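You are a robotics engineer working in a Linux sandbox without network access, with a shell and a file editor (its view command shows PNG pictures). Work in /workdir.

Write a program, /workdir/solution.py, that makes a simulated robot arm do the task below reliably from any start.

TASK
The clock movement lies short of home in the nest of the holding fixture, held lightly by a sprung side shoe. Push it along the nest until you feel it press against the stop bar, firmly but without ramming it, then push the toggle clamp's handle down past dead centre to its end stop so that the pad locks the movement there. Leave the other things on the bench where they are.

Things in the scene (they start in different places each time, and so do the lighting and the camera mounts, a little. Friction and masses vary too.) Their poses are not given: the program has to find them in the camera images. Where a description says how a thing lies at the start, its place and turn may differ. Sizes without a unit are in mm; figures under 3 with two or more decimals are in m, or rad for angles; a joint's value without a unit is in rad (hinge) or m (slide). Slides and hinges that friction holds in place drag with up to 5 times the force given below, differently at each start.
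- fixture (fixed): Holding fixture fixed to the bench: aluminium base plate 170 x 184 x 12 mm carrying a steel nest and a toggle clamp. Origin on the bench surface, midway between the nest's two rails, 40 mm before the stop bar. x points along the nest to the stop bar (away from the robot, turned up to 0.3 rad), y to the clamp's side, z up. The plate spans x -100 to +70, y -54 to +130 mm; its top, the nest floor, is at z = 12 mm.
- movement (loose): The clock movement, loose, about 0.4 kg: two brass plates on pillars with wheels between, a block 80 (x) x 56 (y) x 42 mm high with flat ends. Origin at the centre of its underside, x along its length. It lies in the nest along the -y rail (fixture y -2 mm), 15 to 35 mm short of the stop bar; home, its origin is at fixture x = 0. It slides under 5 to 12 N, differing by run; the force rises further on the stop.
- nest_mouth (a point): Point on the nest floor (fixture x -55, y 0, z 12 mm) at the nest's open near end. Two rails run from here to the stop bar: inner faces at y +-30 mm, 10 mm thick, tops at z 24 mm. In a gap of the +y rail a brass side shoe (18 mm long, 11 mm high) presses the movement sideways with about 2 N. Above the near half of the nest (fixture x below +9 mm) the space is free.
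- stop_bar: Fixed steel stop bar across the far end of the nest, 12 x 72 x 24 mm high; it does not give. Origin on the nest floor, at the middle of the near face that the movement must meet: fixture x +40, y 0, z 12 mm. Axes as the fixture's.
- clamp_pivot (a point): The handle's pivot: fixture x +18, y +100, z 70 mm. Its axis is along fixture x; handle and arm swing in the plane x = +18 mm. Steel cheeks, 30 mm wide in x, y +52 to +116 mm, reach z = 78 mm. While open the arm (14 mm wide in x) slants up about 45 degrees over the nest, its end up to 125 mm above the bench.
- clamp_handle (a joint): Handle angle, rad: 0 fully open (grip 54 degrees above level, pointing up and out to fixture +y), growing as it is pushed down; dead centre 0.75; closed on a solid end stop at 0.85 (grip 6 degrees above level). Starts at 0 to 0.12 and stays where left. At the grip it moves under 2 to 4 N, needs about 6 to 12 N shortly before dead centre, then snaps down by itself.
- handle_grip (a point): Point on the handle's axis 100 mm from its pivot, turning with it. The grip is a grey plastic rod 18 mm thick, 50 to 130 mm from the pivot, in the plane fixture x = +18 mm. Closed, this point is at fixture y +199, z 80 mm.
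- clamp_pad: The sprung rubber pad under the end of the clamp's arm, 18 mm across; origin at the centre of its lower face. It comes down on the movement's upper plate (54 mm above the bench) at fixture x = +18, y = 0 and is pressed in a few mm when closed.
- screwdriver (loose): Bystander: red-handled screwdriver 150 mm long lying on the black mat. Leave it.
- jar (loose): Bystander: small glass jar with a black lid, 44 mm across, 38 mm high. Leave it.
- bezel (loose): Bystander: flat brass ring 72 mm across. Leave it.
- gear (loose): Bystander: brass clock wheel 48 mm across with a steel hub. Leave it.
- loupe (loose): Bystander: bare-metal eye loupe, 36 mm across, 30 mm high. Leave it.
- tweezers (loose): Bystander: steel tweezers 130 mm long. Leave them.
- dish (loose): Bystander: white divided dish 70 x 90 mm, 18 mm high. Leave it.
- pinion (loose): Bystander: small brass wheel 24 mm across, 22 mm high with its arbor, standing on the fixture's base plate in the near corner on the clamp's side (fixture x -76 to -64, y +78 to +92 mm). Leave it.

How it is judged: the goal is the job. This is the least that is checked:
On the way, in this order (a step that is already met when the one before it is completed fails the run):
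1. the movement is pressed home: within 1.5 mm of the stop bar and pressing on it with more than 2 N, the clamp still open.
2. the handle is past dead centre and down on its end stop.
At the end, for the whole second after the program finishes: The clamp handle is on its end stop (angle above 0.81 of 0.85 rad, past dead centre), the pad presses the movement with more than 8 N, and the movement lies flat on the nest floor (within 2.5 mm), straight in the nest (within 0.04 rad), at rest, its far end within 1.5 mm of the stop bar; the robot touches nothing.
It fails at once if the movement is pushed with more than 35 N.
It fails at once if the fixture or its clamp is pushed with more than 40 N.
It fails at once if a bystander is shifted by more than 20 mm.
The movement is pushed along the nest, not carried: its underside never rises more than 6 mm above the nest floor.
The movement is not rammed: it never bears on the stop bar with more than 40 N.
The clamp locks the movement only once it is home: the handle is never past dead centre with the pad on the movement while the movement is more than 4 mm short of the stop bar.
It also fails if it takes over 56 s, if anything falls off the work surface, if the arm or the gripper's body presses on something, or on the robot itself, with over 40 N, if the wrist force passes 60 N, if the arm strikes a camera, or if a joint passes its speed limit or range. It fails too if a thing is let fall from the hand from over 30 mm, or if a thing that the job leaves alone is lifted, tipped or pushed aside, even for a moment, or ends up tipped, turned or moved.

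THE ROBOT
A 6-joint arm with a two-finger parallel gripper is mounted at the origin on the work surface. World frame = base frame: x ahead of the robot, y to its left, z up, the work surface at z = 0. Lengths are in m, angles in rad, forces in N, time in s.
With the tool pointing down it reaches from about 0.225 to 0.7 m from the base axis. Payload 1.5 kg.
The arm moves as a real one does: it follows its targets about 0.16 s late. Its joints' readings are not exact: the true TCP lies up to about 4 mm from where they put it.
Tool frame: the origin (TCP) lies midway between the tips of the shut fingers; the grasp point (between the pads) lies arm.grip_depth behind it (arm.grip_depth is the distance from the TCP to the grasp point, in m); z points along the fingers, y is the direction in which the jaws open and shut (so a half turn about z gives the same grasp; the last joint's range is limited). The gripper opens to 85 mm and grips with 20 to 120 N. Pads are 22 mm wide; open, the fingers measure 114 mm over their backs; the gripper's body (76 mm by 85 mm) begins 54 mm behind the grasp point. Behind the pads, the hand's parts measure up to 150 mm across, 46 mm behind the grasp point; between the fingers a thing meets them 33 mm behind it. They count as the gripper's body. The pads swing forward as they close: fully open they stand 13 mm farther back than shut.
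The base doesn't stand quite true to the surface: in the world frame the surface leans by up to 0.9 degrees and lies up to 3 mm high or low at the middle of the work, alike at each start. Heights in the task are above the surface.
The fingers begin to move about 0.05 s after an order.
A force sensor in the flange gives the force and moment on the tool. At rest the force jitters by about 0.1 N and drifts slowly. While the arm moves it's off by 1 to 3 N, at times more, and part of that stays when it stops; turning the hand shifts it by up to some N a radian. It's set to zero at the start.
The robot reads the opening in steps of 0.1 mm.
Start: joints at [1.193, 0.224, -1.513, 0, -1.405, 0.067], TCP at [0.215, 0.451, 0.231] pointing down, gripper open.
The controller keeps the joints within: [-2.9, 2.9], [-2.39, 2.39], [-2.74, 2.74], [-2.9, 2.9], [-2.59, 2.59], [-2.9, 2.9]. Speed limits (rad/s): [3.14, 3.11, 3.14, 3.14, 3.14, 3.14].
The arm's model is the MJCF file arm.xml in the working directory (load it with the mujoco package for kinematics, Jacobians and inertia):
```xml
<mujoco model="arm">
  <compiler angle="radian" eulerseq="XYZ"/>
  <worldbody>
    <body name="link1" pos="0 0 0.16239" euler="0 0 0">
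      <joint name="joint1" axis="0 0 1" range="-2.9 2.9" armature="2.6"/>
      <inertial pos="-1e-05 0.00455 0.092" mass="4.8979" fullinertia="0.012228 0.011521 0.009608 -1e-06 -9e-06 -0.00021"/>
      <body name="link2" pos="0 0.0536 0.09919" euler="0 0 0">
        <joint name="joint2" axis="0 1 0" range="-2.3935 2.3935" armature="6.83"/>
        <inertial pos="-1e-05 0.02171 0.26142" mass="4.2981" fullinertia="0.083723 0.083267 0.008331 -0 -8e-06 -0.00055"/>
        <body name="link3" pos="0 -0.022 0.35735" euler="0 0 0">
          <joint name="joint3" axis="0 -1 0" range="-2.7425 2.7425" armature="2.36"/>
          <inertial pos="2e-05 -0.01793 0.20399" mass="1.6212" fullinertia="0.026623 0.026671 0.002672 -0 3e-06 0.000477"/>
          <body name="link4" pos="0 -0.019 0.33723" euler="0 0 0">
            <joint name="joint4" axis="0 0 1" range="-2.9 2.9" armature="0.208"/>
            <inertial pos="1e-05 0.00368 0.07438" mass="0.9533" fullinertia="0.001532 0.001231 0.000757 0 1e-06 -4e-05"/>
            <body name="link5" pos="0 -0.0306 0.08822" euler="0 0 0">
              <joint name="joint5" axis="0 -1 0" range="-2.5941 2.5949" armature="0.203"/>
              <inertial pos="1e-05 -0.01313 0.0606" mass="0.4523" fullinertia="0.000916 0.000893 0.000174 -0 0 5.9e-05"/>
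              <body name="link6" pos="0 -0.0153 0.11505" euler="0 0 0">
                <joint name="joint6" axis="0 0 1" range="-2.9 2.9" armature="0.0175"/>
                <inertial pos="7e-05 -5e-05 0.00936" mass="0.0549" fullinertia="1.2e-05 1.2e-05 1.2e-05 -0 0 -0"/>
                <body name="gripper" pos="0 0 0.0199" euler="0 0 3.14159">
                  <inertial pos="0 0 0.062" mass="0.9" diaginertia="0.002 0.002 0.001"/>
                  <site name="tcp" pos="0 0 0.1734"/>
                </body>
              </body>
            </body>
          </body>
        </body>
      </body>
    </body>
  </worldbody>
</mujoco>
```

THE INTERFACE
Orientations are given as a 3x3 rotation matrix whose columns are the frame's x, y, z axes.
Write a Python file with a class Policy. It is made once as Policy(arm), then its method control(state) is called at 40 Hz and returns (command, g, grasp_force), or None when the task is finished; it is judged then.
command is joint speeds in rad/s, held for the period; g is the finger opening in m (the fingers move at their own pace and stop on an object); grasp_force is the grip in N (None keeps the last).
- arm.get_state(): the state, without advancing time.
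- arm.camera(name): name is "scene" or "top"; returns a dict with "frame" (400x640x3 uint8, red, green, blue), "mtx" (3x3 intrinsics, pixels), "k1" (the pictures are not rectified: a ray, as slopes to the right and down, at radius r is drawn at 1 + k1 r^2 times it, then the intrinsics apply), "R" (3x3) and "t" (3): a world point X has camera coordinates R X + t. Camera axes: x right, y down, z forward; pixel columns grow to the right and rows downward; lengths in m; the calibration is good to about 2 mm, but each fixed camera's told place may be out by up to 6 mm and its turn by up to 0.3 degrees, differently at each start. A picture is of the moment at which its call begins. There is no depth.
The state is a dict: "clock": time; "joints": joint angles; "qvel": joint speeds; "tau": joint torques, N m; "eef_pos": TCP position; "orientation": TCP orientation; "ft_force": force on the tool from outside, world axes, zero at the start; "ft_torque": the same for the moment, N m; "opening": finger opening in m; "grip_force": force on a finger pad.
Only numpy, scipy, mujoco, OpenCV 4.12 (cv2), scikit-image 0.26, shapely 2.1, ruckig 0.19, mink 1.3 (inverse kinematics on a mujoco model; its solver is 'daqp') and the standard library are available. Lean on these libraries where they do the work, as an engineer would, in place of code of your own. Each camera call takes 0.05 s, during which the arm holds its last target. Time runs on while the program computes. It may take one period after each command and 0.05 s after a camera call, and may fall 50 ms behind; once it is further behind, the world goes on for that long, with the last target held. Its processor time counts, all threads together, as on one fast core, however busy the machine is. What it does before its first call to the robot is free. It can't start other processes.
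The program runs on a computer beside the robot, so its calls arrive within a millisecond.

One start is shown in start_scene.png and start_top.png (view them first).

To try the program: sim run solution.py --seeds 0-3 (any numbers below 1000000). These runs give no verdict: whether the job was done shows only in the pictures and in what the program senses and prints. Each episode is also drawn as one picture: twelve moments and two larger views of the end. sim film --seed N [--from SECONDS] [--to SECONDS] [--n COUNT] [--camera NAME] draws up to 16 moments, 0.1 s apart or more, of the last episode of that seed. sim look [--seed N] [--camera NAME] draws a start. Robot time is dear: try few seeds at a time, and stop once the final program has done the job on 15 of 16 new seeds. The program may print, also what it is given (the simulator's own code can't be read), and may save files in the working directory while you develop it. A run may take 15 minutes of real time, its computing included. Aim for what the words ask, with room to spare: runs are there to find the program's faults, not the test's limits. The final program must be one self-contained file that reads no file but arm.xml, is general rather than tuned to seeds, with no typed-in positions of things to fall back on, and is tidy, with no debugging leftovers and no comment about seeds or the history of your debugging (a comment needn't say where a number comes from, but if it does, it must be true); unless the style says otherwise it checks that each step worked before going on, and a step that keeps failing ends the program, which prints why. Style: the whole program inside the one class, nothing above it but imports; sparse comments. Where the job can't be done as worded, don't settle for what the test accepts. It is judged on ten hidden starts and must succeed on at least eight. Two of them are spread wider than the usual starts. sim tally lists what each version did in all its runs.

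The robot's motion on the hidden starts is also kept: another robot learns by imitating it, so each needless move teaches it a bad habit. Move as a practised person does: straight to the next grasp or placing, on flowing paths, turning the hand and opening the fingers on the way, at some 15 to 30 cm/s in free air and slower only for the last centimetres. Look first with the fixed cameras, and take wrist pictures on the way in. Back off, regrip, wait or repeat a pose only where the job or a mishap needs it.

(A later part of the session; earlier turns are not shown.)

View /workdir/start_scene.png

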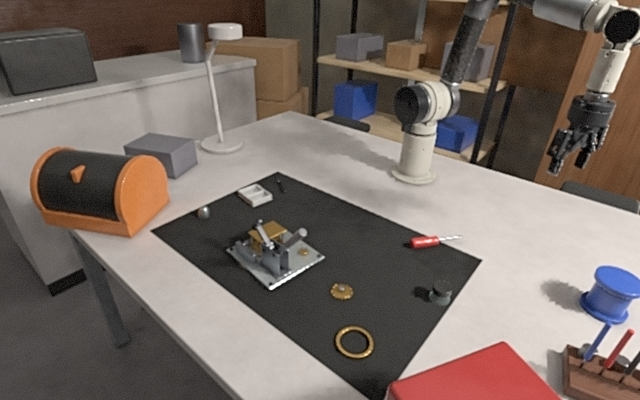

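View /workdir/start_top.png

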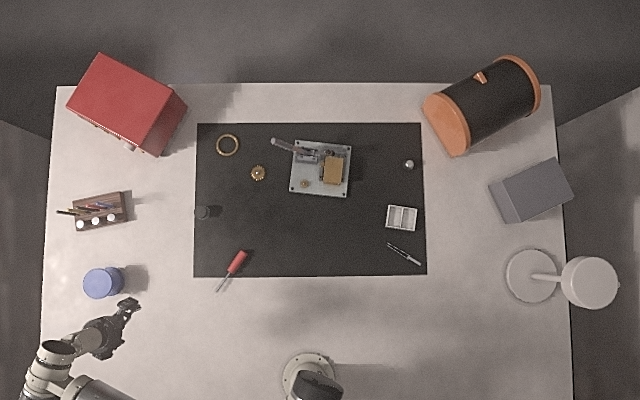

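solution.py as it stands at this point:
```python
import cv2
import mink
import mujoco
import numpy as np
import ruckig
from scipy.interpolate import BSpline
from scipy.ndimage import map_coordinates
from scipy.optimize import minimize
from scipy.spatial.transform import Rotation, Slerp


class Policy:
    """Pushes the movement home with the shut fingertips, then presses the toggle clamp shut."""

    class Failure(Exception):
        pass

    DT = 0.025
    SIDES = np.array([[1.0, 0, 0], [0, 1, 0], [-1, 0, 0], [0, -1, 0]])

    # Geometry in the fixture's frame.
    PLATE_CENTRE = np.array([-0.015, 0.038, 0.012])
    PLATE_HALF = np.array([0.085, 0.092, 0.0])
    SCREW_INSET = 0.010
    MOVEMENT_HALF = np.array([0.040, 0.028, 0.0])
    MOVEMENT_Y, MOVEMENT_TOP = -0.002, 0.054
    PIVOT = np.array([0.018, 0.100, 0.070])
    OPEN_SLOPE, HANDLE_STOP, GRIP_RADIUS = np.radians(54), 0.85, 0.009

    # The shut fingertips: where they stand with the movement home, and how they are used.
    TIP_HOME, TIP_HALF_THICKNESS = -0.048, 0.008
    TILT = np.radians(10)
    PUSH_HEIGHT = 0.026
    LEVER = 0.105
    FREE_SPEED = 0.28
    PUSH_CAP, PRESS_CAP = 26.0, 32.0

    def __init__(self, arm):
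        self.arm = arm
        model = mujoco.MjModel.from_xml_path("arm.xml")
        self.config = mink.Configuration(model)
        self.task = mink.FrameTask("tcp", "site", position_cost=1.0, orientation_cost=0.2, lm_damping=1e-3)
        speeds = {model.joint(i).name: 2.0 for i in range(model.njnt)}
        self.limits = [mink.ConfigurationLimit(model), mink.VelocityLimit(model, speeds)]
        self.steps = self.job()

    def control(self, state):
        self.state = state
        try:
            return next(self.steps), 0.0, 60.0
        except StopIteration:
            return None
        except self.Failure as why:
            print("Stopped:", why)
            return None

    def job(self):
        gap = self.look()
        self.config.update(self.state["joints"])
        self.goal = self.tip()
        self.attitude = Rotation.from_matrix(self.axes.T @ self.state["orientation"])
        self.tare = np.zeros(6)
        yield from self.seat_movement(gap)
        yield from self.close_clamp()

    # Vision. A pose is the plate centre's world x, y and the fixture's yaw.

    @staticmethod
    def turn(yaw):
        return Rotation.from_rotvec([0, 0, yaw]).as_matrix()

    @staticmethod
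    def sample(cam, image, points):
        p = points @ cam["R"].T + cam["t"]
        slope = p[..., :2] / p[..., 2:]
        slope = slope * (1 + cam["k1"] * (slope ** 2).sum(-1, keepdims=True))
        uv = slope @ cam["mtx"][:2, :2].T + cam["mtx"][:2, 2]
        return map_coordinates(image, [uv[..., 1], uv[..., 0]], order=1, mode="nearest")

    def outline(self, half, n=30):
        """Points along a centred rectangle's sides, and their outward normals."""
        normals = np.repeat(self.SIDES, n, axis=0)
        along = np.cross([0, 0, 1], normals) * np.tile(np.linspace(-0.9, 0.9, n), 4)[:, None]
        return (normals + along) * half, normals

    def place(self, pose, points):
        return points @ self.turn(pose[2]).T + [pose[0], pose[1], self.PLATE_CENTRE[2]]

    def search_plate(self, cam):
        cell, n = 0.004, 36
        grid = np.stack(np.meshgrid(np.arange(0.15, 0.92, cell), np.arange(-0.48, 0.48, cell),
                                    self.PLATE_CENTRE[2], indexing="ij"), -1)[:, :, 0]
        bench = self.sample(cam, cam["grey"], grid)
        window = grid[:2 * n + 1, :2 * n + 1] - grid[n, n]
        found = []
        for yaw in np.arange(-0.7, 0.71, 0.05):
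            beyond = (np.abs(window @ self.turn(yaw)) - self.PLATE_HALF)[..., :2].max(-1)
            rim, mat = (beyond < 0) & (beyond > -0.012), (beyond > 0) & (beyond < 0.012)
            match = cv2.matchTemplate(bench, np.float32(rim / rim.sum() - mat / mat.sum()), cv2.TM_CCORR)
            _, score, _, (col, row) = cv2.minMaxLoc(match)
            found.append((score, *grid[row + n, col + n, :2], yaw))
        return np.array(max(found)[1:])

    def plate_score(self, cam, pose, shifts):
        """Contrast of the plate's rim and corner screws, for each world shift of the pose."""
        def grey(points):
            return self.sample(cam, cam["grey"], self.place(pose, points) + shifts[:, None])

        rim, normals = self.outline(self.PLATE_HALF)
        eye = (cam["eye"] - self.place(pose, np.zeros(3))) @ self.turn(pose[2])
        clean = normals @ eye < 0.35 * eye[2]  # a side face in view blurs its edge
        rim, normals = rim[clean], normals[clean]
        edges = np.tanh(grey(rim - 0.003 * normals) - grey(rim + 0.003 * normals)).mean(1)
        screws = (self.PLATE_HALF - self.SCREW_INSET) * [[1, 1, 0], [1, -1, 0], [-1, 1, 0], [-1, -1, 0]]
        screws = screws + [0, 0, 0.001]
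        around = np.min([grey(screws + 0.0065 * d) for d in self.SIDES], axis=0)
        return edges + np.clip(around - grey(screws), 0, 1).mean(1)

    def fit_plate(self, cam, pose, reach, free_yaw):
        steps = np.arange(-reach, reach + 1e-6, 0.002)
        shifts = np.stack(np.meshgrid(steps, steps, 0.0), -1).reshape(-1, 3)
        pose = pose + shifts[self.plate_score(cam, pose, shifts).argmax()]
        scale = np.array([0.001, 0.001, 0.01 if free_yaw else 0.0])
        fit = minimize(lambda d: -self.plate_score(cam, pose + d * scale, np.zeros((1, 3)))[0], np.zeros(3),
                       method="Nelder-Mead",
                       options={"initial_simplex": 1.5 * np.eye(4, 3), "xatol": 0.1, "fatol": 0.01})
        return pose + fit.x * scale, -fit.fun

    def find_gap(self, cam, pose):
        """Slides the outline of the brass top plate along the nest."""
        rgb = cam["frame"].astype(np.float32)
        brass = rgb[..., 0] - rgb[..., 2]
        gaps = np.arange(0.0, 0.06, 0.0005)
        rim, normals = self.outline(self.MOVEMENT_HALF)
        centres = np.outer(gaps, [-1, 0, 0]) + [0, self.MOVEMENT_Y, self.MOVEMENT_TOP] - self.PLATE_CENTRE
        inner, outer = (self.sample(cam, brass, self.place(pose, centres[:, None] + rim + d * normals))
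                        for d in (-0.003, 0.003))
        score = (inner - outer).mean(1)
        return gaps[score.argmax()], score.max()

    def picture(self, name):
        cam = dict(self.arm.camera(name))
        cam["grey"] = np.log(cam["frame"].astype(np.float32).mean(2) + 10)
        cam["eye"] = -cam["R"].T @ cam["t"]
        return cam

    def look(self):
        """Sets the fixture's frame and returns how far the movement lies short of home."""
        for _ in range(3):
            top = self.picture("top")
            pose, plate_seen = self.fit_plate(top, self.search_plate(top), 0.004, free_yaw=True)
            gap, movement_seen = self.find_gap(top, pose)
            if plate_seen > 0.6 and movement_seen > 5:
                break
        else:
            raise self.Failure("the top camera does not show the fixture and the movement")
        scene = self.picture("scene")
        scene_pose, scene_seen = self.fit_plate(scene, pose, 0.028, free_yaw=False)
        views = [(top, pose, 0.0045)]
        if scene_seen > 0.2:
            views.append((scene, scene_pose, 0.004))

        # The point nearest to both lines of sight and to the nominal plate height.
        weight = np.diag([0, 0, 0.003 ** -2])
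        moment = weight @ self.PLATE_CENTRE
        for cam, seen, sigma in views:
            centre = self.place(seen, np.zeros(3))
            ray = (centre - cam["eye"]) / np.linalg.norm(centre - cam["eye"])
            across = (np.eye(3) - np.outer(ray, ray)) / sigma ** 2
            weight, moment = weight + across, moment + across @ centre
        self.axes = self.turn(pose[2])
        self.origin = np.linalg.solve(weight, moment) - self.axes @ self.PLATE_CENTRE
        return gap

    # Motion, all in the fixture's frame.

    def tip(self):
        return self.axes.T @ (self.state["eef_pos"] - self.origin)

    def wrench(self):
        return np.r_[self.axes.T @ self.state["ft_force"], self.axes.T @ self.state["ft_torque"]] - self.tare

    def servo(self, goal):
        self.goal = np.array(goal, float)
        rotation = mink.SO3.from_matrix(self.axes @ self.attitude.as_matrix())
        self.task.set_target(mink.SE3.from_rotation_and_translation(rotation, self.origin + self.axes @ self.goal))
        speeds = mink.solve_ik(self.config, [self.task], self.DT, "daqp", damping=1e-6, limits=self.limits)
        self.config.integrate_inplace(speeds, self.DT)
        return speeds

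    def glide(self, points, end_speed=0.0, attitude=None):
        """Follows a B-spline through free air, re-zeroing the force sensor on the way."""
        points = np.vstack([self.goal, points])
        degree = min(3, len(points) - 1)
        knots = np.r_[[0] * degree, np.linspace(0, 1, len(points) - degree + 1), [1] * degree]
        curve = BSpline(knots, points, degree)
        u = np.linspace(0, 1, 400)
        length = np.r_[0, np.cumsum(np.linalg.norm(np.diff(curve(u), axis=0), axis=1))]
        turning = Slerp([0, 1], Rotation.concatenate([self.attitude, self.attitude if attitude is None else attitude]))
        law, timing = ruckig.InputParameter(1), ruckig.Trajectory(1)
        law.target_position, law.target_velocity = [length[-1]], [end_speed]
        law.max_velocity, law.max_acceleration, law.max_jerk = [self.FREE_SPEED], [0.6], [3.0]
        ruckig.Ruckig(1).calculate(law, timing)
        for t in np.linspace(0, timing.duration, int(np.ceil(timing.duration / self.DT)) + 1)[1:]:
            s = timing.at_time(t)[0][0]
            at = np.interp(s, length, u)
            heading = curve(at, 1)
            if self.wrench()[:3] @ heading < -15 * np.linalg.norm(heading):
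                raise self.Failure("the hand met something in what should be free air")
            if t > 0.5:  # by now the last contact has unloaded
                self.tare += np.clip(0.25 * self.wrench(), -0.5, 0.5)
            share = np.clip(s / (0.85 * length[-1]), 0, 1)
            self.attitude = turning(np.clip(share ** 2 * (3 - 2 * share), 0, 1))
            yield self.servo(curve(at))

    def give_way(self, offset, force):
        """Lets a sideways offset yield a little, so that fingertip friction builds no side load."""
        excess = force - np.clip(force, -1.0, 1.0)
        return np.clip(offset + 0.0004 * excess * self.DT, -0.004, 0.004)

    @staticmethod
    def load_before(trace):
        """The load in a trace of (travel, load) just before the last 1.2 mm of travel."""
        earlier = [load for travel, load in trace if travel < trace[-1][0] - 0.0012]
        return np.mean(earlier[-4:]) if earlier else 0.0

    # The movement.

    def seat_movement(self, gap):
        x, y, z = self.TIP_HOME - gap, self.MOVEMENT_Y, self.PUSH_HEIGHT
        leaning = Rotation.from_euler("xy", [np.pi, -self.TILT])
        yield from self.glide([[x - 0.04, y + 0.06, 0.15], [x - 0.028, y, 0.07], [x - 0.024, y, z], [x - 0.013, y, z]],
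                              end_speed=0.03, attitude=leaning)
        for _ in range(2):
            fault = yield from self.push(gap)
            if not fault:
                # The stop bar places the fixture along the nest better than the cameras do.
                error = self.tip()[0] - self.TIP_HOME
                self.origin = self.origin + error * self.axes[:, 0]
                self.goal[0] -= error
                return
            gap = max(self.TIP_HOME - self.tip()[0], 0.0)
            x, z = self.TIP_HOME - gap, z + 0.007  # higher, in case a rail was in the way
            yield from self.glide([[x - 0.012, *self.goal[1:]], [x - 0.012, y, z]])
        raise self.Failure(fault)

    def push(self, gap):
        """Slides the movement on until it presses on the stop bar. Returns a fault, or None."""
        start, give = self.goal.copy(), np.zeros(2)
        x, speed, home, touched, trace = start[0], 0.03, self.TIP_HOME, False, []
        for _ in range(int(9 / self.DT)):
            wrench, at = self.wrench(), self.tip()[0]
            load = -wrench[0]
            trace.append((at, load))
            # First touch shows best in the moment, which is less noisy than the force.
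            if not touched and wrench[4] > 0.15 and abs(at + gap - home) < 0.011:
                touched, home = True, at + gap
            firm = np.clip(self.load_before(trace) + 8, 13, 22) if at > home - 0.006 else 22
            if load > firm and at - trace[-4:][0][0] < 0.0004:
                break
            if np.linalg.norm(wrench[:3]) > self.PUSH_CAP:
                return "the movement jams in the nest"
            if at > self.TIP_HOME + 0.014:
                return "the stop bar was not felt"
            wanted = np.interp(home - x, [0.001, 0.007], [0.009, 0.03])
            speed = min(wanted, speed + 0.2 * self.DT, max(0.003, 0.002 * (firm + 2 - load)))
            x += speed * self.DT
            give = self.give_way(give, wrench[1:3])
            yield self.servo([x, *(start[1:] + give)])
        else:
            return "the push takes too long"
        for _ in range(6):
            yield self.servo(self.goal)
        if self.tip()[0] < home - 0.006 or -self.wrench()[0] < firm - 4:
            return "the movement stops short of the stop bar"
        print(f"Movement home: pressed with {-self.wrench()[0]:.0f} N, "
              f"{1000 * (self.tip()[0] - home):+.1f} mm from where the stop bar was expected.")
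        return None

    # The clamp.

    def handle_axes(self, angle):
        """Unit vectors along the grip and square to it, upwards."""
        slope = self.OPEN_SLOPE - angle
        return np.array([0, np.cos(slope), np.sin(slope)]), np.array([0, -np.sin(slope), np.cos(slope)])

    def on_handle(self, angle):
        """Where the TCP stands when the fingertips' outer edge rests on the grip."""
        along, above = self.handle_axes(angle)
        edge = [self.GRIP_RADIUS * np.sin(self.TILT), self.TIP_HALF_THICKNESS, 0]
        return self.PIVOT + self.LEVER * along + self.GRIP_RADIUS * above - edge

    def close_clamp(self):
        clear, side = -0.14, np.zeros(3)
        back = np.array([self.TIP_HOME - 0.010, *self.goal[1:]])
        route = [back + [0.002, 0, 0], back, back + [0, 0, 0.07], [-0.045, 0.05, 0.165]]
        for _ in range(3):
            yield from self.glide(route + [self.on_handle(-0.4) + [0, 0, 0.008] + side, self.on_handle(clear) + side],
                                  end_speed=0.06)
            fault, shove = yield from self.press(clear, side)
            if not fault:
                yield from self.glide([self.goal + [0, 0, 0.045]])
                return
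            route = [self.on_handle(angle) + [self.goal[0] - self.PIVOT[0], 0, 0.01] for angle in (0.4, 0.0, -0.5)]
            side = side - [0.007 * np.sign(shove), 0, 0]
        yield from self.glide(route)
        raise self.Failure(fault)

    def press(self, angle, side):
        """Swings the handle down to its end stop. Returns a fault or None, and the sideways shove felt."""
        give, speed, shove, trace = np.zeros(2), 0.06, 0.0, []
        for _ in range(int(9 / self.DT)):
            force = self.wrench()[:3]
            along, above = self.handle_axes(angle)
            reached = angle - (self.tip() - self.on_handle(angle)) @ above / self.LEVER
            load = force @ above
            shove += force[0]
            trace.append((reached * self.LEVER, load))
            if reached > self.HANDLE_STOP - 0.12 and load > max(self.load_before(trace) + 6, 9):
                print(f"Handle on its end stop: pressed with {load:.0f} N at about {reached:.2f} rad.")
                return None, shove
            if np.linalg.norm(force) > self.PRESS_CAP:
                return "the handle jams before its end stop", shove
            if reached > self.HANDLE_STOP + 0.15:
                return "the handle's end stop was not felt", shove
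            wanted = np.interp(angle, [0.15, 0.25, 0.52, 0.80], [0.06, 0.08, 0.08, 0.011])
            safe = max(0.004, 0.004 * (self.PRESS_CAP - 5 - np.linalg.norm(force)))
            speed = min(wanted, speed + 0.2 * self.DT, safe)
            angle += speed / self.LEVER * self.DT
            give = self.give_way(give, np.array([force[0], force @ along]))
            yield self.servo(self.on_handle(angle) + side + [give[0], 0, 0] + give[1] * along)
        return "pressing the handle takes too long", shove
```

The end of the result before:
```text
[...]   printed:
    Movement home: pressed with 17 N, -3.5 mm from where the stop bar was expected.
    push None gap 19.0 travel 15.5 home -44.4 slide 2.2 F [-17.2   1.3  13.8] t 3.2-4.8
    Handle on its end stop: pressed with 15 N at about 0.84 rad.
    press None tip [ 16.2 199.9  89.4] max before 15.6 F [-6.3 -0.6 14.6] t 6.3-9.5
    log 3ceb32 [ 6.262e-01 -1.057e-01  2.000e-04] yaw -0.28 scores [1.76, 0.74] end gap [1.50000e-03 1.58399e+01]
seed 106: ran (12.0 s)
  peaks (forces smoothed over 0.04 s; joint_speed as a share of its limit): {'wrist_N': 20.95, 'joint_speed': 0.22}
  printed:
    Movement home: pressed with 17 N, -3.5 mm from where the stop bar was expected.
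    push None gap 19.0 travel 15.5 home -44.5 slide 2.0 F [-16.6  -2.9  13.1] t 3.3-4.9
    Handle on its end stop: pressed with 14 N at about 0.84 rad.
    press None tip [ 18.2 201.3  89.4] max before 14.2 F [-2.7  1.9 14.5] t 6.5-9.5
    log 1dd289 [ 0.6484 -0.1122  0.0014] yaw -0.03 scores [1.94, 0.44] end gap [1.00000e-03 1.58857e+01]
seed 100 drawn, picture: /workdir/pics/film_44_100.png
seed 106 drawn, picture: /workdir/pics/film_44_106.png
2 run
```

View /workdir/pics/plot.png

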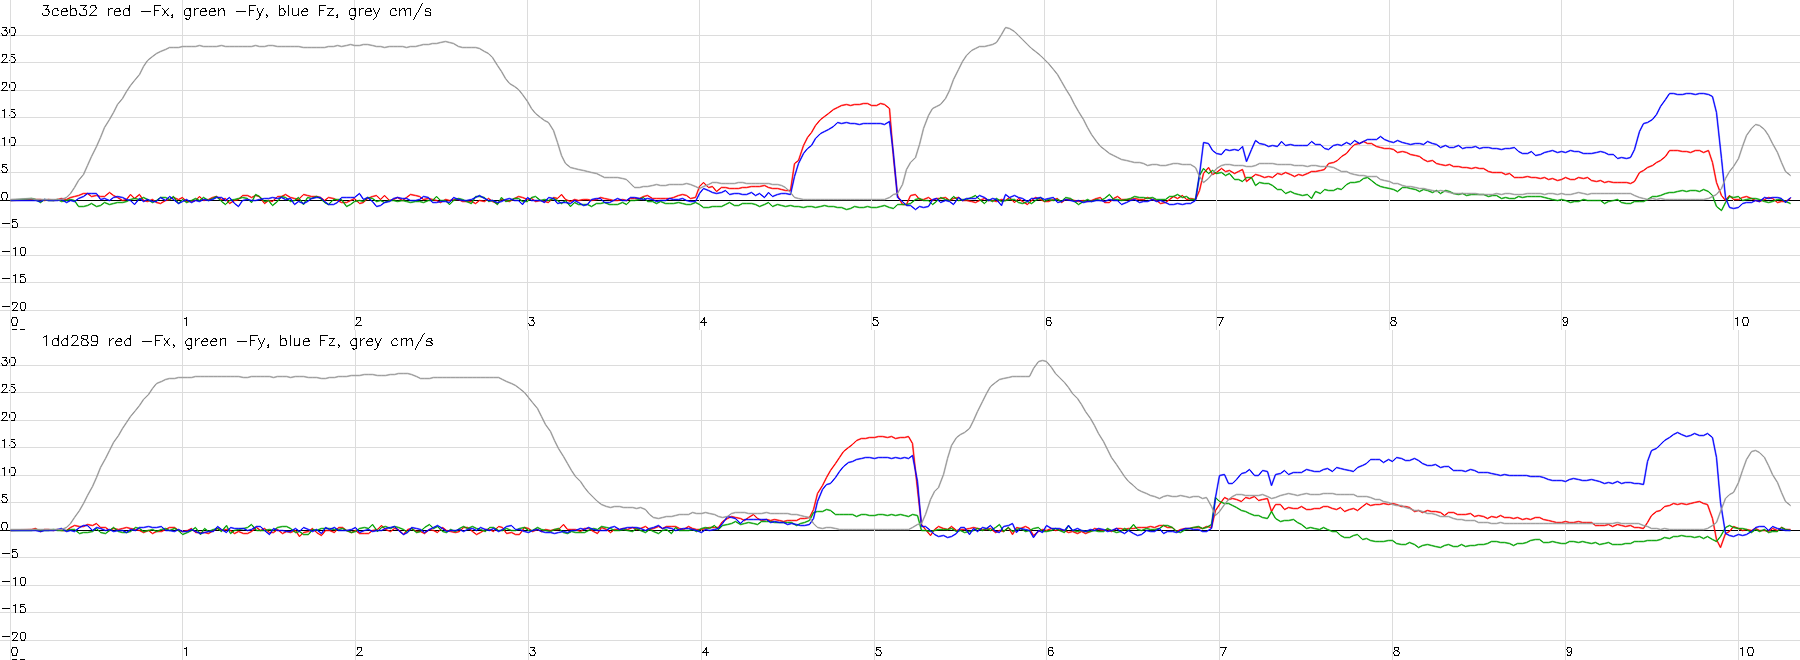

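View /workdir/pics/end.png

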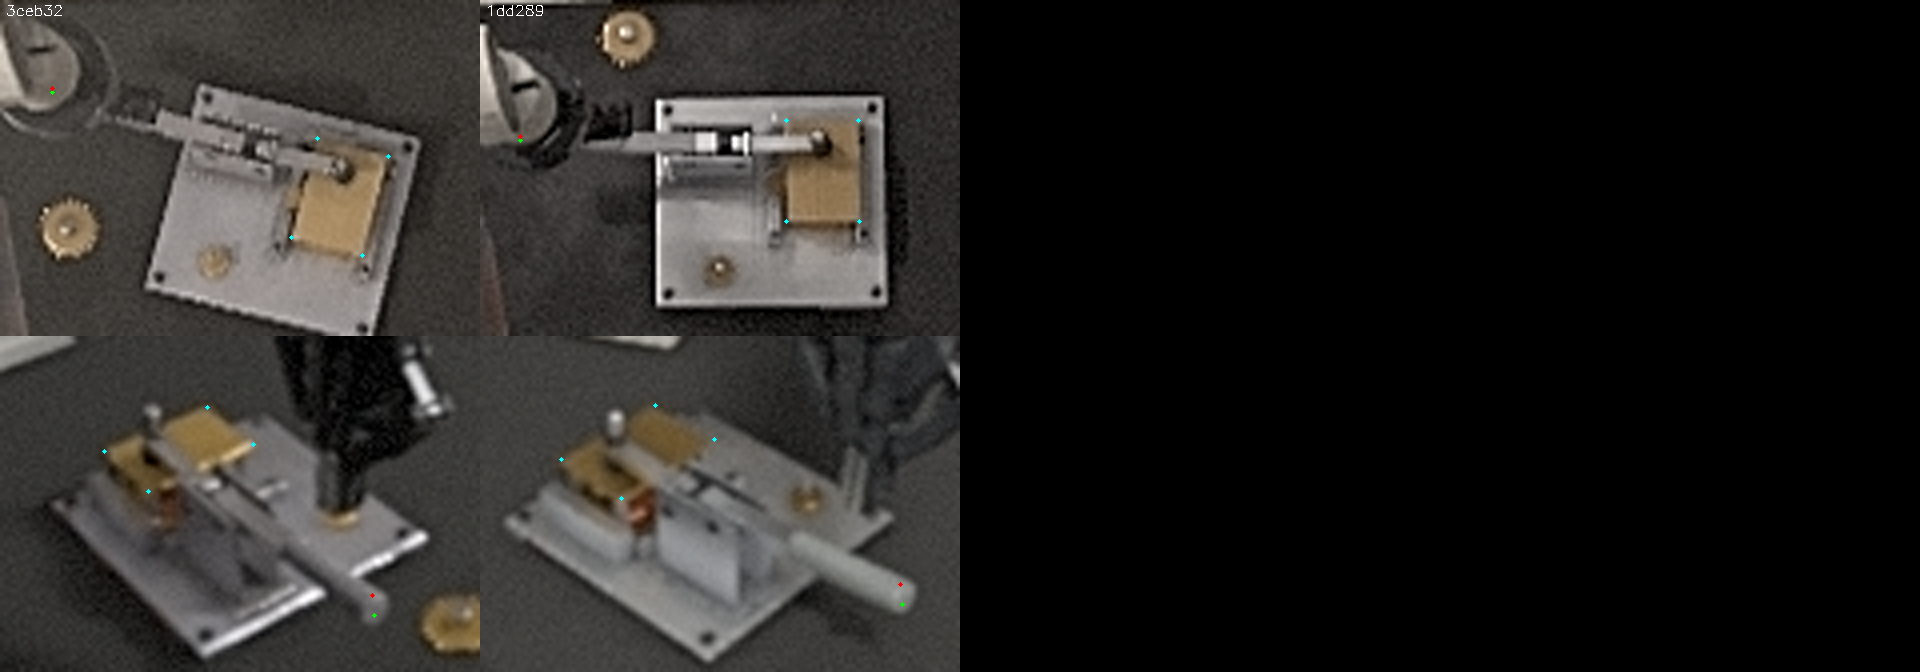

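```bash
cd /workdir; sed -i 's/home - 0\.006/home - 0.008/; s/touched, home = True, at + gap/touched, home = True, at - speed * self.DT + gap/' solution.py; sim run solution.py --seeds 200-207 | sed 's/peaks (.*): /peaks /' | grep -v printed
```

```text
seed 200: ran (11.8 s)
  peaks {'wrist_N': 20.23, 'joint_speed': 0.29}
    Movement home: pressed with 16 N, -2.1 mm from where the stop bar was expected.
    Handle on its end stop: pressed with 13 N at about 0.84 rad.
seed 201: ran (11.6 s)
  peaks {'wrist_N': 19.21, 'joint_speed': 0.23}
    Movement home: pressed with 16 N, -0.3 mm from where the stop bar was expected.
    Handle on its end stop: pressed with 14 N at about 0.84 rad.
seed 202: ran (11.65 s)
  peaks {'wrist_N': 23.15, 'joint_speed': 0.26}
    Movement home: pressed with 15 N, -0.5 mm from where the stop bar was expected.
    Handle on its end stop: pressed with 16 N at about 0.85 rad.
seed 203: ran (11.87 s)
  peaks {'wrist_N': 20.04, 'joint_speed': 0.28}
    Movement home: pressed with 16 N, -0.9 mm from where the stop bar was expected.
    Handle on its end stop: pressed with 13 N at about 0.84 rad.
seed 204: ran (11.17 s)
  peaks {'wrist_N': 21.51, 'joint_speed': 0.28}
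    Movement home: pressed with 16 N, +0.1 mm from where the stop bar was expected.
    Handle on its end stop: pressed with 15 N at about 0.83 rad.
seed 205: ran (11.92 s)
  peaks {'wrist_N': 19.56, 'joint_speed': 0.29}
    Movement home: pressed with 16 N, -1.7 mm from where the stop bar was expected.
    Handle on its end stop: pressed with 14 N at about 0.85 rad.
seed 206: ran (11.02 s)
  peaks {'wrist_N': 20.05, 'joint_speed': 0.24}
    Movement home: pressed with 16 N, -1.1 mm from where the stop bar was expected.
    Handle on its end stop: pressed with 13 N at about 0.83 rad.
seed 207: ran (11.67 s)
  peaks {'wrist_N': 20.92, 'joint_speed': 0.26}
    Movement home: pressed with 15 N, -0.9 mm from where the stop bar was expected.
    Handle on its end stop: pressed with 15 N at about 0.85 rad.
seed 200 drawn, picture: /workdir/pics/film_52_200.png
seed 201 drawn, picture: /workdir/pics/film_52_201.png
seed 202 drawn, picture: /workdir/pics/film_52_202.png
seed 203 drawn, picture: /workdir/pics/film_52_203.png
seed 204 drawn, picture: /workdir/pics/film_52_204.png
seed 205 drawn, picture: /workdir/pics/film_52_205.png
seed 206 drawn, picture: /workdir/pics/film_52_206.png
seed 207 drawn, picture: /workdir/pics/film_52_207.png
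8 run
```

```bash
cd /workdir; sim run solution.py --seeds 208-215 | sed 's/peaks (.*): /peaks /' | grep -v -e printed -e drawn
python3 - <<'E'
import cv2,glob,numpy as np
T=[]
for s in range(200,216):
    im=cv2.imread(sorted(glob.glob(f'pics/film_*_{s}.png'))[-1]);b=im[675:]
    t=np.hstack([b[110:330,150:450],b[140:360,720:1060]]);cv2.putText(t,str(s),(5,15),0,.5,(0,255,255));T.append(t)
T+=[T[0]*0]*2
cv2.imwrite('pics/all.png',np.vstack([np.hstack(T[i:i+3]) for i in range(0,18,3)]))
E
sim film --seed 203 --from 2.4 --to 10.4 --n 12; sim tally; cat solution.py
```

View /workdir/pics/all.png

```text
seed 208: ran (11.35 s)
  peaks {'wrist_N': 19.78, 'joint_speed': 0.22}
    Movement home: pressed with 15 N, -2.6 mm from where the stop bar was expected.
    Handle on its end stop: pressed with 13 N at about 0.84 rad.
seed 209: ran (12.02 s)
  peaks {'wrist_N': 19.95, 'joint_speed': 0.26}
    Movement home: pressed with 16 N, -0.3 mm from where the stop bar was expected.
    Handle on its end stop: pressed with 9 N at about 0.86 rad.
seed 210: ran (11.8 s)
  peaks {'wrist_N': 19.33, 'joint_speed': 0.21}
    Movement home: pressed with 16 N, -2.1 mm from where the stop bar was expected.
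    Handle on its end stop: pressed with 10 N at about 0.84 rad.
seed 211: ran (11.57 s)
  peaks {'wrist_N': 21.09, 'joint_speed': 0.23}
    Movement home: pressed with 16 N, -1.2 mm from where the stop bar was expected.
    Handle on its end stop: pressed with 16 N at about 0.83 rad.
seed 212: ran (11.87 s)
  peaks {'wrist_N': 19.59, 'joint_speed': 0.22}
    Movement home: pressed with 15 N, -1.2 mm from where the stop bar was expected.
    Handle on its end stop: pressed with 15 N at about 0.84 rad.
seed 213: ran (11.87 s)
  peaks {'wrist_N': 19.01, 'joint_speed': 0.21}
    Movement home: pressed with 16 N, -2.1 mm from where the stop bar was expected.
    Handle on its end stop: pressed with 14 N at about 0.84 rad.
seed 214: ran (11.42 s)
  peaks {'wrist_N': 18.38, 'joint_speed': 0.23}
    Movement home: pressed with 16 N, -1.7 mm from where the stop bar was expected.
    Handle on its end stop: pressed with 10 N at about 0.83 rad.
seed 215: ran (11.5 s)
  peaks {'wrist_N': 19.02, 'joint_speed': 0.22}
    Movement home: pressed with 15 N, -0.1 mm from where the stop bar was expected.
    Handle on its end stop: pressed with 14 N at about 0.82 rad.
8 run
picture: /workdir/pics/part_1_203.png
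version 1, cap.py: 8 runs, on seeds 0-7; peak wrist force 0 N, highest fall 0 mm, largest shift of a thing to be left alone 0 mm
version 2, dbg.py: 2 runs, on seeds 0-1; peak wrist force 42 N, highest fall 0 mm, largest shift of a thing to be left alone 0 mm
version 3, dbg.py: 4 runs, on seeds 0-3; peak wrist force 21 N, highest fall 0 mm, largest shift of a thing to be left alone 0 mm
version 4, inj1.py: 1 runs, on seeds 4; peak wrist force 21 N, highest fall 0 mm, largest shift of a thing to be left alone 0 mm
version 5, inj2.py: 1 runs, on seeds 5; peak wrist force 21 N, highest fall 0 mm, largest shift of a thing to be left alone 0 mm
version 6, inj3.py: 1 runs, on seeds 6; peak wrist force 19 N, highest fall 0 mm, largest shift of a thing to be left alone 0 mm
version 7, inj4.py: 1 runs, on seeds 4; peak wrist force 30 N, highest fall 0 mm, largest shift of a thing to be left alone 0 mm
version 8, cap.py: 16 runs, on seeds 20-35; peak wrist force 0 N, highest fall 0 mm, largest shift of a thing to be left alone 0 mm
version 9, solution.py: 8 runs, on seeds 100-107; peak wrist force 24 N, highest fall 0 mm, largest shift of a thing to be left alone 0 mm
version 10, dbg.py: 2 runs, on seeds 100,106; peak wrist force 22 N, highest fall 0 mm, largest shift of a thing to be left alone 0 mm
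version 11, solution.py as it stands: 16 runs, on seeds 200-215; peak wrist force 23 N, highest fall 0 mm, largest shift of a thing to be left alone 0 mm
import cv2
import mink
import mujoco
import numpy as np
import ruckig
from scipy.interpolate import BSpline
from scipy.ndimage import map_coordinates
from scipy.optimize import minimize
from scipy.spatial.transform import Rotation, Slerp


class Policy:
    """Pushes the movement home with the shut fingertips, then presses the toggle clamp shut."""

    class Failure(Exception):
        pass

    DT = 0.025
    SIDES = np.array([[1.0, 0, 0], [0, 1, 0], [-1, 0, 0], [0, -1, 0]])

    # Geometry in the fixture's frame.
    PLATE_CENTRE = np.array([-0.015, 0.038, 0.012])
    PLATE_HALF = np.array([0.085, 0.092, 0.0])
    SCREW_INSET = 0.010
    MOVEMENT_HALF = np.array([0.040, 0.028, 0.0])
    MOVEMENT_Y, MOVEMENT_TOP = -0.002, 0.054
    PIVOT = np.array([0.018, 0.100, 0.070])
    OPEN_SLOPE, HANDLE_STOP, GRIP_RADIUS = np.radians(54), 0.85, 0.009

    # The shut fingertips: where they stand with the movement home, and how they are used.
    TIP_HOME, TIP_HALF_THICKNESS = -0.048, 0.008
    TILT = np.radians(10)
    PUSH_HEIGHT = 0.026
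    LEVER = 0.105
    FREE_SPEED = 0.28
    PUSH_CAP, PRESS_CAP = 26.0, 32.0

    def __init__(self, arm):
        self.arm = arm
        model = mujoco.MjModel.from_xml_path("arm.xml")
        self.config = mink.Configuration(model)
        self.task = mink.FrameTask("tcp", "site", position_cost=1.0, orientation_cost=0.2, lm_damping=1e-3)
        speeds = {model.joint(i).name: 2.0 for i in range(model.njnt)}
        self.limits = [mink.ConfigurationLimit(model), mink.VelocityLimit(model, speeds)]
        self.steps = self.job()

    def control(self, state):
        self.state = state
        try:
            return next(self.steps), 0.0, 60.0
        except StopIteration:
            return None
        except self.Failure as why:
            print("Stopped:", why)
            return None

    def job(self):
        gap = self.look()
        self.config.update(self.state["joints"])
        self.goal = self.tip()
        self.attitude = Rotation.from_matrix(self.axes.T @ self.state["orientation"])
        self.tare = np.zeros(6)
        yield from self.seat_movement(gap)
        yield from self.close_clamp()

    # Vision. A pose is the plate centre's world x, y and the fixture's yaw.

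    @staticmethod
    def turn(yaw):
        return Rotation.from_rotvec([0, 0, yaw]).as_matrix()

    @staticmethod
    def sample(cam, image, points):
        p = points @ cam["R"].T + cam["t"]
        slope = p[..., :2] / p[..., 2:]
        slope = slope * (1 + cam["k1"] * (slope ** 2).sum(-1, keepdims=True))
        uv = slope @ cam["mtx"][:2, :2].T + cam["mtx"][:2, 2]
        return map_coordinates(image, [uv[..., 1], uv[..., 0]], order=1, mode="nearest")

    def outline(self, half, n=30):
        """Points along a centred rectangle's sides, and their outward normals."""
        normals = np.repeat(self.SIDES, n, axis=0)
        along = np.cross([0, 0, 1], normals) * np.tile(np.linspace(-0.9, 0.9, n), 4)[:, None]
        return (normals + along) * half, normals

    def place(self, pose, points):
        return points @ self.turn(pose[2]).T + [pose[0], pose[1], self.PLATE_CENTRE[2]]

    def search_plate(self, cam):
        cell, n = 0.004, 36
        grid = np.stack(np.meshgrid(np.arange(0.15, 0.92, cell), np.arange(-0.48, 0.48, cell),
                                    self.PLATE_CENTRE[2], indexing="ij"), -1)[:, :, 0]
        bench = self.sample(cam, cam["grey"], grid)
        window = grid[:2 * n + 1, :2 * n + 1] - grid[n, n]
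        found = []
        for yaw in np.arange(-0.7, 0.71, 0.05):
            beyond = (np.abs(window @ self.turn(yaw)) - self.PLATE_HALF)[..., :2].max(-1)
            rim, mat = (beyond < 0) & (beyond > -0.012), (beyond > 0) & (beyond < 0.012)
            match = cv2.matchTemplate(bench, np.float32(rim / rim.sum() - mat / mat.sum()), cv2.TM_CCORR)
            _, score, _, (col, row) = cv2.minMaxLoc(match)
            found.append((score, *grid[row + n, col + n, :2], yaw))
        return np.array(max(found)[1:])

    def plate_score(self, cam, pose, shifts):
        """Contrast of the plate's rim and corner screws, for each world shift of the pose."""
        def grey(points):
            return self.sample(cam, cam["grey"], self.place(pose, points) + shifts[:, None])

        rim, normals = self.outline(self.PLATE_HALF)
        eye = (cam["eye"] - self.place(pose, np.zeros(3))) @ self.turn(pose[2])
        clean = normals @ eye < 0.35 * eye[2]  # a side face in view blurs its edge
        rim, normals = rim[clean], normals[clean]
        edges = np.tanh(grey(rim - 0.003 * normals) - grey(rim + 0.003 * normals)).mean(1)
        screws = (self.PLATE_HALF - self.SCREW_INSET) * [[1, 1, 0], [1, -1, 0], [-1, 1, 0], [-1, -1, 0]]
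        screws = screws + [0, 0, 0.001]
        around = np.min([grey(screws + 0.0065 * d) for d in self.SIDES], axis=0)
        return edges + np.clip(around - grey(screws), 0, 1).mean(1)

    def fit_plate(self, cam, pose, reach, free_yaw):
        steps = np.arange(-reach, reach + 1e-6, 0.002)
        shifts = np.stack(np.meshgrid(steps, steps, 0.0), -1).reshape(-1, 3)
        pose = pose + shifts[self.plate_score(cam, pose, shifts).argmax()]
        scale = np.array([0.001, 0.001, 0.01 if free_yaw else 0.0])
        fit = minimize(lambda d: -self.plate_score(cam, pose + d * scale, np.zeros((1, 3)))[0], np.zeros(3),
                       method="Nelder-Mead",
                       options={"initial_simplex": 1.5 * np.eye(4, 3), "xatol": 0.1, "fatol": 0.01})
        return pose + fit.x * scale, -fit.fun

    def find_gap(self, cam, pose):
        """Slides the outline of the brass top plate along the nest."""
        rgb = cam["frame"].astype(np.float32)
        brass = rgb[..., 0] - rgb[..., 2]
        gaps = np.arange(0.0, 0.06, 0.0005)
        rim, normals = self.outline(self.MOVEMENT_HALF)
        centres = np.outer(gaps, [-1, 0, 0]) + [0, self.MOVEMENT_Y, self.MOVEMENT_TOP] - self.PLATE_CENTRE
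        inner, outer = (self.sample(cam, brass, self.place(pose, centres[:, None] + rim + d * normals))
                        for d in (-0.003, 0.003))
        score = (inner - outer).mean(1)
        return gaps[score.argmax()], score.max()

    def picture(self, name):
        cam = dict(self.arm.camera(name))
        cam["grey"] = np.log(cam["frame"].astype(np.float32).mean(2) + 10)
        cam["eye"] = -cam["R"].T @ cam["t"]
        return cam

    def look(self):
        """Sets the fixture's frame and returns how far the movement lies short of home."""
        for _ in range(3):
            top = self.picture("top")
            pose, plate_seen = self.fit_plate(top, self.search_plate(top), 0.004, free_yaw=True)
            gap, movement_seen = self.find_gap(top, pose)
            if plate_seen > 0.6 and movement_seen > 5:
                break
        else:
            raise self.Failure("the top camera does not show the fixture and the movement")
        scene = self.picture("scene")
        scene_pose, scene_seen = self.fit_plate(scene, pose, 0.028, free_yaw=False)
        views = [(top, pose, 0.0045)]
        if scene_seen > 0.2:
            views.append((scene, scene_pose, 0.004))

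        # The point nearest to both lines of sight and to the nominal plate height.
        weight = np.diag([0, 0, 0.003 ** -2])
        moment = weight @ self.PLATE_CENTRE
        for cam, seen, sigma in views:
            centre = self.place(seen, np.zeros(3))
            ray = (centre - cam["eye"]) / np.linalg.norm(centre - cam["eye"])
            across = (np.eye(3) - np.outer(ray, ray)) / sigma ** 2
            weight, moment = weight + across, moment + across @ centre
        self.axes = self.turn(pose[2])
        self.origin = np.linalg.solve(weight, moment) - self.axes @ self.PLATE_CENTRE
        return gap

    # Motion, all in the fixture's frame.

    def tip(self):
        return self.axes.T @ (self.state["eef_pos"] - self.origin)

    def wrench(self):
        return np.r_[self.axes.T @ self.state["ft_force"], self.axes.T @ self.state["ft_torque"]] - self.tare

    def servo(self, goal):
        self.goal = np.array(goal, float)
        rotation = mink.SO3.from_matrix(self.axes @ self.attitude.as_matrix())
        self.task.set_target(mink.SE3.from_rotation_and_translation(rotation, self.origin + self.axes @ self.goal))
        speeds = mink.solve_ik(self.config, [self.task], self.DT, "daqp", damping=1e-6, limits=self.limits)
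        self.config.integrate_inplace(speeds, self.DT)
        return speeds

    def glide(self, points, end_speed=0.0, attitude=None):
        """Follows a B-spline through free air, re-zeroing the force sensor on the way."""
        points = np.vstack([self.goal, points])
        degree = min(3, len(points) - 1)
        knots = np.r_[[0] * degree, np.linspace(0, 1, len(points) - degree + 1), [1] * degree]
        curve = BSpline(knots, points, degree)
        u = np.linspace(0, 1, 400)
        length = np.r_[0, np.cumsum(np.linalg.norm(np.diff(curve(u), axis=0), axis=1))]
        turning = Slerp([0, 1], Rotation.concatenate([self.attitude, self.attitude if attitude is None else attitude]))
        law, timing = ruckig.InputParameter(1), ruckig.Trajectory(1)
        law.target_position, law.target_velocity = [length[-1]], [end_speed]
        law.max_velocity, law.max_acceleration, law.max_jerk = [self.FREE_SPEED], [0.6], [3.0]
        ruckig.Ruckig(1).calculate(law, timing)
        for t in np.linspace(0, timing.duration, int(np.ceil(timing.duration / self.DT)) + 1)[1:]:
            s = timing.at_time(t)[0][0]
            at = np.interp(s, length, u)
            heading = curve(at, 1)
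            if self.wrench()[:3] @ heading < -15 * np.linalg.norm(heading):
                raise self.Failure("the hand met something in what should be free air")
            if t > 0.5:  # by now the last contact has unloaded
                self.tare += np.clip(0.25 * self.wrench(), -0.5, 0.5)
            share = np.clip(s / (0.85 * length[-1]), 0, 1)
            self.attitude = turning(np.clip(share ** 2 * (3 - 2 * share), 0, 1))
            yield self.servo(curve(at))

    def give_way(self, offset, force):
        """Lets a sideways offset yield a little, so that fingertip friction builds no side load."""
        excess = force - np.clip(force, -1.0, 1.0)
        return np.clip(offset + 0.0004 * excess * self.DT, -0.004, 0.004)

    @staticmethod
    def load_before(trace):
        """The load in a trace of (travel, load) just before the last 1.2 mm of travel."""
        earlier = [load for travel, load in trace if travel < trace[-1][0] - 0.0012]
        return np.mean(earlier[-4:]) if earlier else 0.0

    # The movement.

    def seat_movement(self, gap):
        x, y, z = self.TIP_HOME - gap, self.MOVEMENT_Y, self.PUSH_HEIGHT
        leaning = Rotation.from_euler("xy", [np.pi, -self.TILT])
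        yield from self.glide([[x - 0.04, y + 0.06, 0.15], [x - 0.028, y, 0.07], [x - 0.024, y, z], [x - 0.013, y, z]],
                              end_speed=0.03, attitude=leaning)
        for _ in range(2):
            fault = yield from self.push(gap)
            if not fault:
                # The stop bar places the fixture along the nest better than the cameras do.
                error = self.tip()[0] - self.TIP_HOME
                self.origin = self.origin + error * self.axes[:, 0]
                self.goal[0] -= error
                return
            gap = max(self.TIP_HOME - self.tip()[0], 0.0)
            x, z = self.TIP_HOME - gap, z + 0.007  # higher, in case a rail was in the way
            yield from self.glide([[x - 0.012, *self.goal[1:]], [x - 0.012, y, z]])
        raise self.Failure(fault)

    def push(self, gap):
        """Slides the movement on until it presses on the stop bar. Returns a fault, or None."""
        start, give = self.goal.copy(), np.zeros(2)
        x, speed, home, touched, trace = start[0], 0.03, self.TIP_HOME, False, []
        for _ in range(int(9 / self.DT)):
            wrench, at = self.wrench(), self.tip()[0]
            load = -wrench[0]
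            trace.append((at, load))
            # First touch shows best in the moment, which is less noisy than the force.
            if not touched and wrench[4] > 0.15 and abs(at + gap - home) < 0.011:
                touched, home = True, at - speed * self.DT + gap
            firm = np.clip(self.load_before(trace) + 8, 13, 22) if at > home - 0.008 else 22
            if load > firm and at - trace[-4:][0][0] < 0.0004:
                break
            if np.linalg.norm(wrench[:3]) > self.PUSH_CAP:
                return "the movement jams in the nest"
            if at > self.TIP_HOME + 0.014:
                return "the stop bar was not felt"
            wanted = np.interp(home - x, [0.001, 0.007], [0.009, 0.03])
            speed = min(wanted, speed + 0.2 * self.DT, max(0.003, 0.002 * (firm + 2 - load)))
            x += speed * self.DT
            give = self.give_way(give, wrench[1:3])
            yield self.servo([x, *(start[1:] + give)])
        else:
            return "the push takes too long"
        for _ in range(6):
            yield self.servo(self.goal)
        if self.tip()[0] < home - 0.008 or -self.wrench()[0] < firm - 4:
            return "the movement stops short of the stop bar"
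        print(f"Movement home: pressed with {-self.wrench()[0]:.0f} N, "
              f"{1000 * (self.tip()[0] - home):+.1f} mm from where the stop bar was expected.")
        return None

    # The clamp.

    def handle_axes(self, angle):
        """Unit vectors along the grip and square to it, upwards."""
        slope = self.OPEN_SLOPE - angle
        return np.array([0, np.cos(slope), np.sin(slope)]), np.array([0, -np.sin(slope), np.cos(slope)])

    def on_handle(self, angle):
        """Where the TCP stands when the fingertips' outer edge rests on the grip."""
        along, above = self.handle_axes(angle)
        edge = [self.GRIP_RADIUS * np.sin(self.TILT), self.TIP_HALF_THICKNESS, 0]
        return self.PIVOT + self.LEVER * along + self.GRIP_RADIUS * above - edge

    def close_clamp(self):
        clear, side = -0.14, np.zeros(3)
        back = np.array([self.TIP_HOME - 0.010, *self.goal[1:]])
        route = [back + [0.002, 0, 0], back, back + [0, 0, 0.07], [-0.045, 0.05, 0.165]]
        for _ in range(3):
            yield from self.glide(route + [self.on_handle(-0.4) + [0, 0, 0.008] + side, self.on_handle(clear) + side],
                                  end_speed=0.06)
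            fault, shove = yield from self.press(clear, side)
            if not fault:
                yield from self.glide([self.goal + [0, 0, 0.045]])
                return
            route = [self.on_handle(angle) + [self.goal[0] - self.PIVOT[0], 0, 0.01] for angle in (0.4, 0.0, -0.5)]
            side = side - [0.007 * np.sign(shove), 0, 0]
        yield from self.glide(route)
        raise self.Failure(fault)

    def press(self, angle, side):
        """Swings the handle down to its end stop. Returns a fault or None, and the sideways shove felt."""
        give, speed, shove, trace = np.zeros(2), 0.06, 0.0, []
        for _ in range(int(9 / self.DT)):
            force = self.wrench()[:3]
            along, above = self.handle_axes(angle)
            reached = angle - (self.tip() - self.on_handle(angle)) @ above / self.LEVER
            load = force @ above
            shove += force[0]
            trace.append((reached * self.LEVER, load))
            if reached > self.HANDLE_STOP - 0.12 and load > max(self.load_before(trace) + 6, 9):
                print(f"Handle on its end stop: pressed with {load:.0f} N at about {reached:.2f} rad.")
                return None, shove
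            if np.linalg.norm(force) > self.PRESS_CAP:
                return "the handle jams before its end stop", shove
            if reached > self.HANDLE_STOP + 0.15:
                return "the handle's end stop was not felt", shove
            wanted = np.interp(angle, [0.15, 0.25, 0.52, 0.80], [0.06, 0.08, 0.08, 0.011])
            safe = max(0.004, 0.004 * (self.PRESS_CAP - 5 - np.linalg.norm(force)))
            speed = min(wanted, speed + 0.2 * self.DT, safe)
            angle += speed / self.LEVER * self.DT
            give = self.give_way(give, np.array([force[0], force @ along]))
            yield self.servo(self.on_handle(angle) + side + [give[0], 0, 0] + give[1] * along)
        return "pressing the handle takes too long", shove
```

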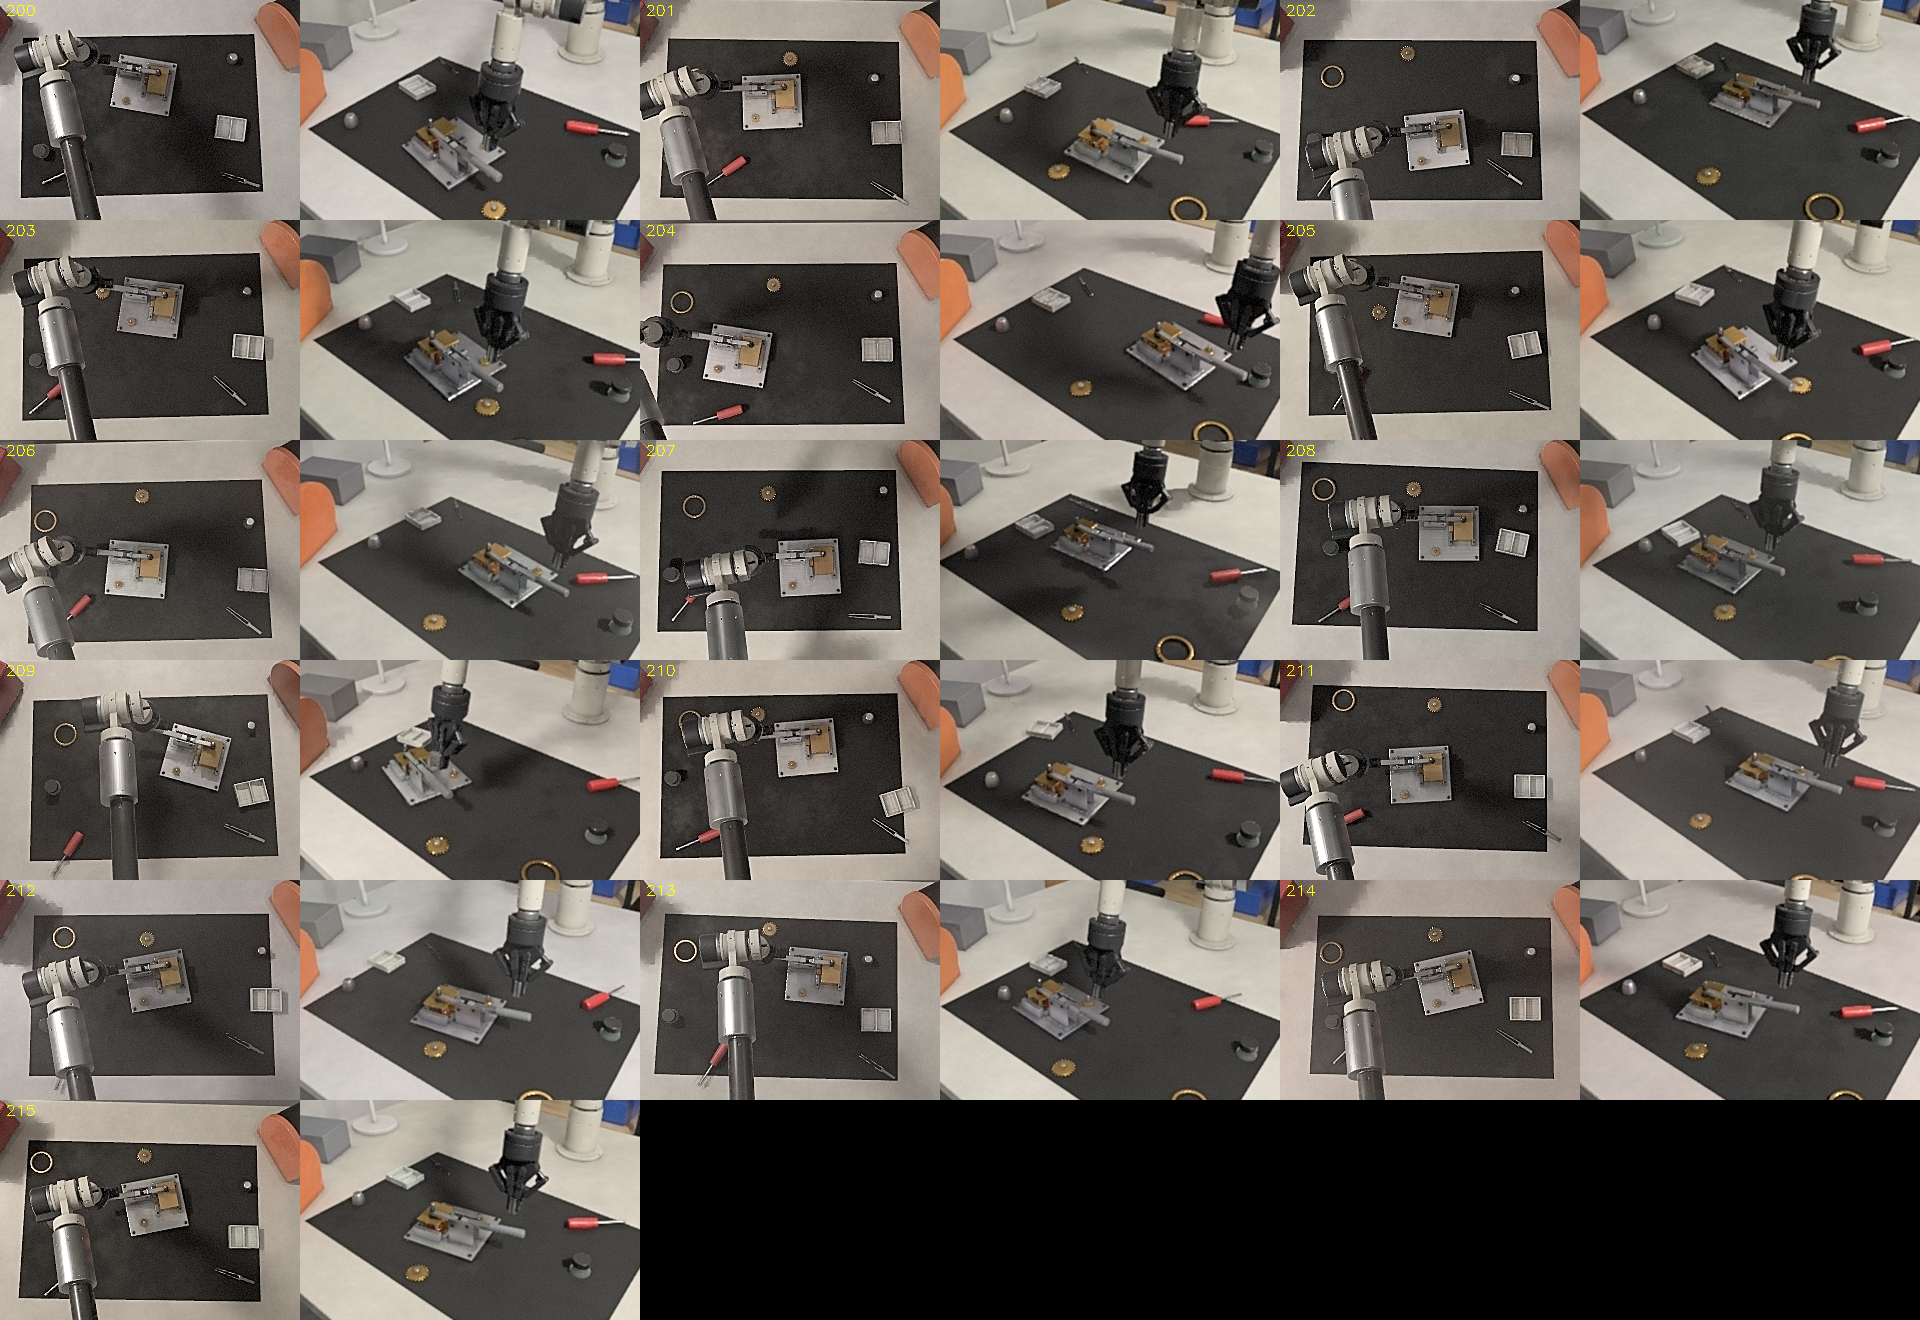

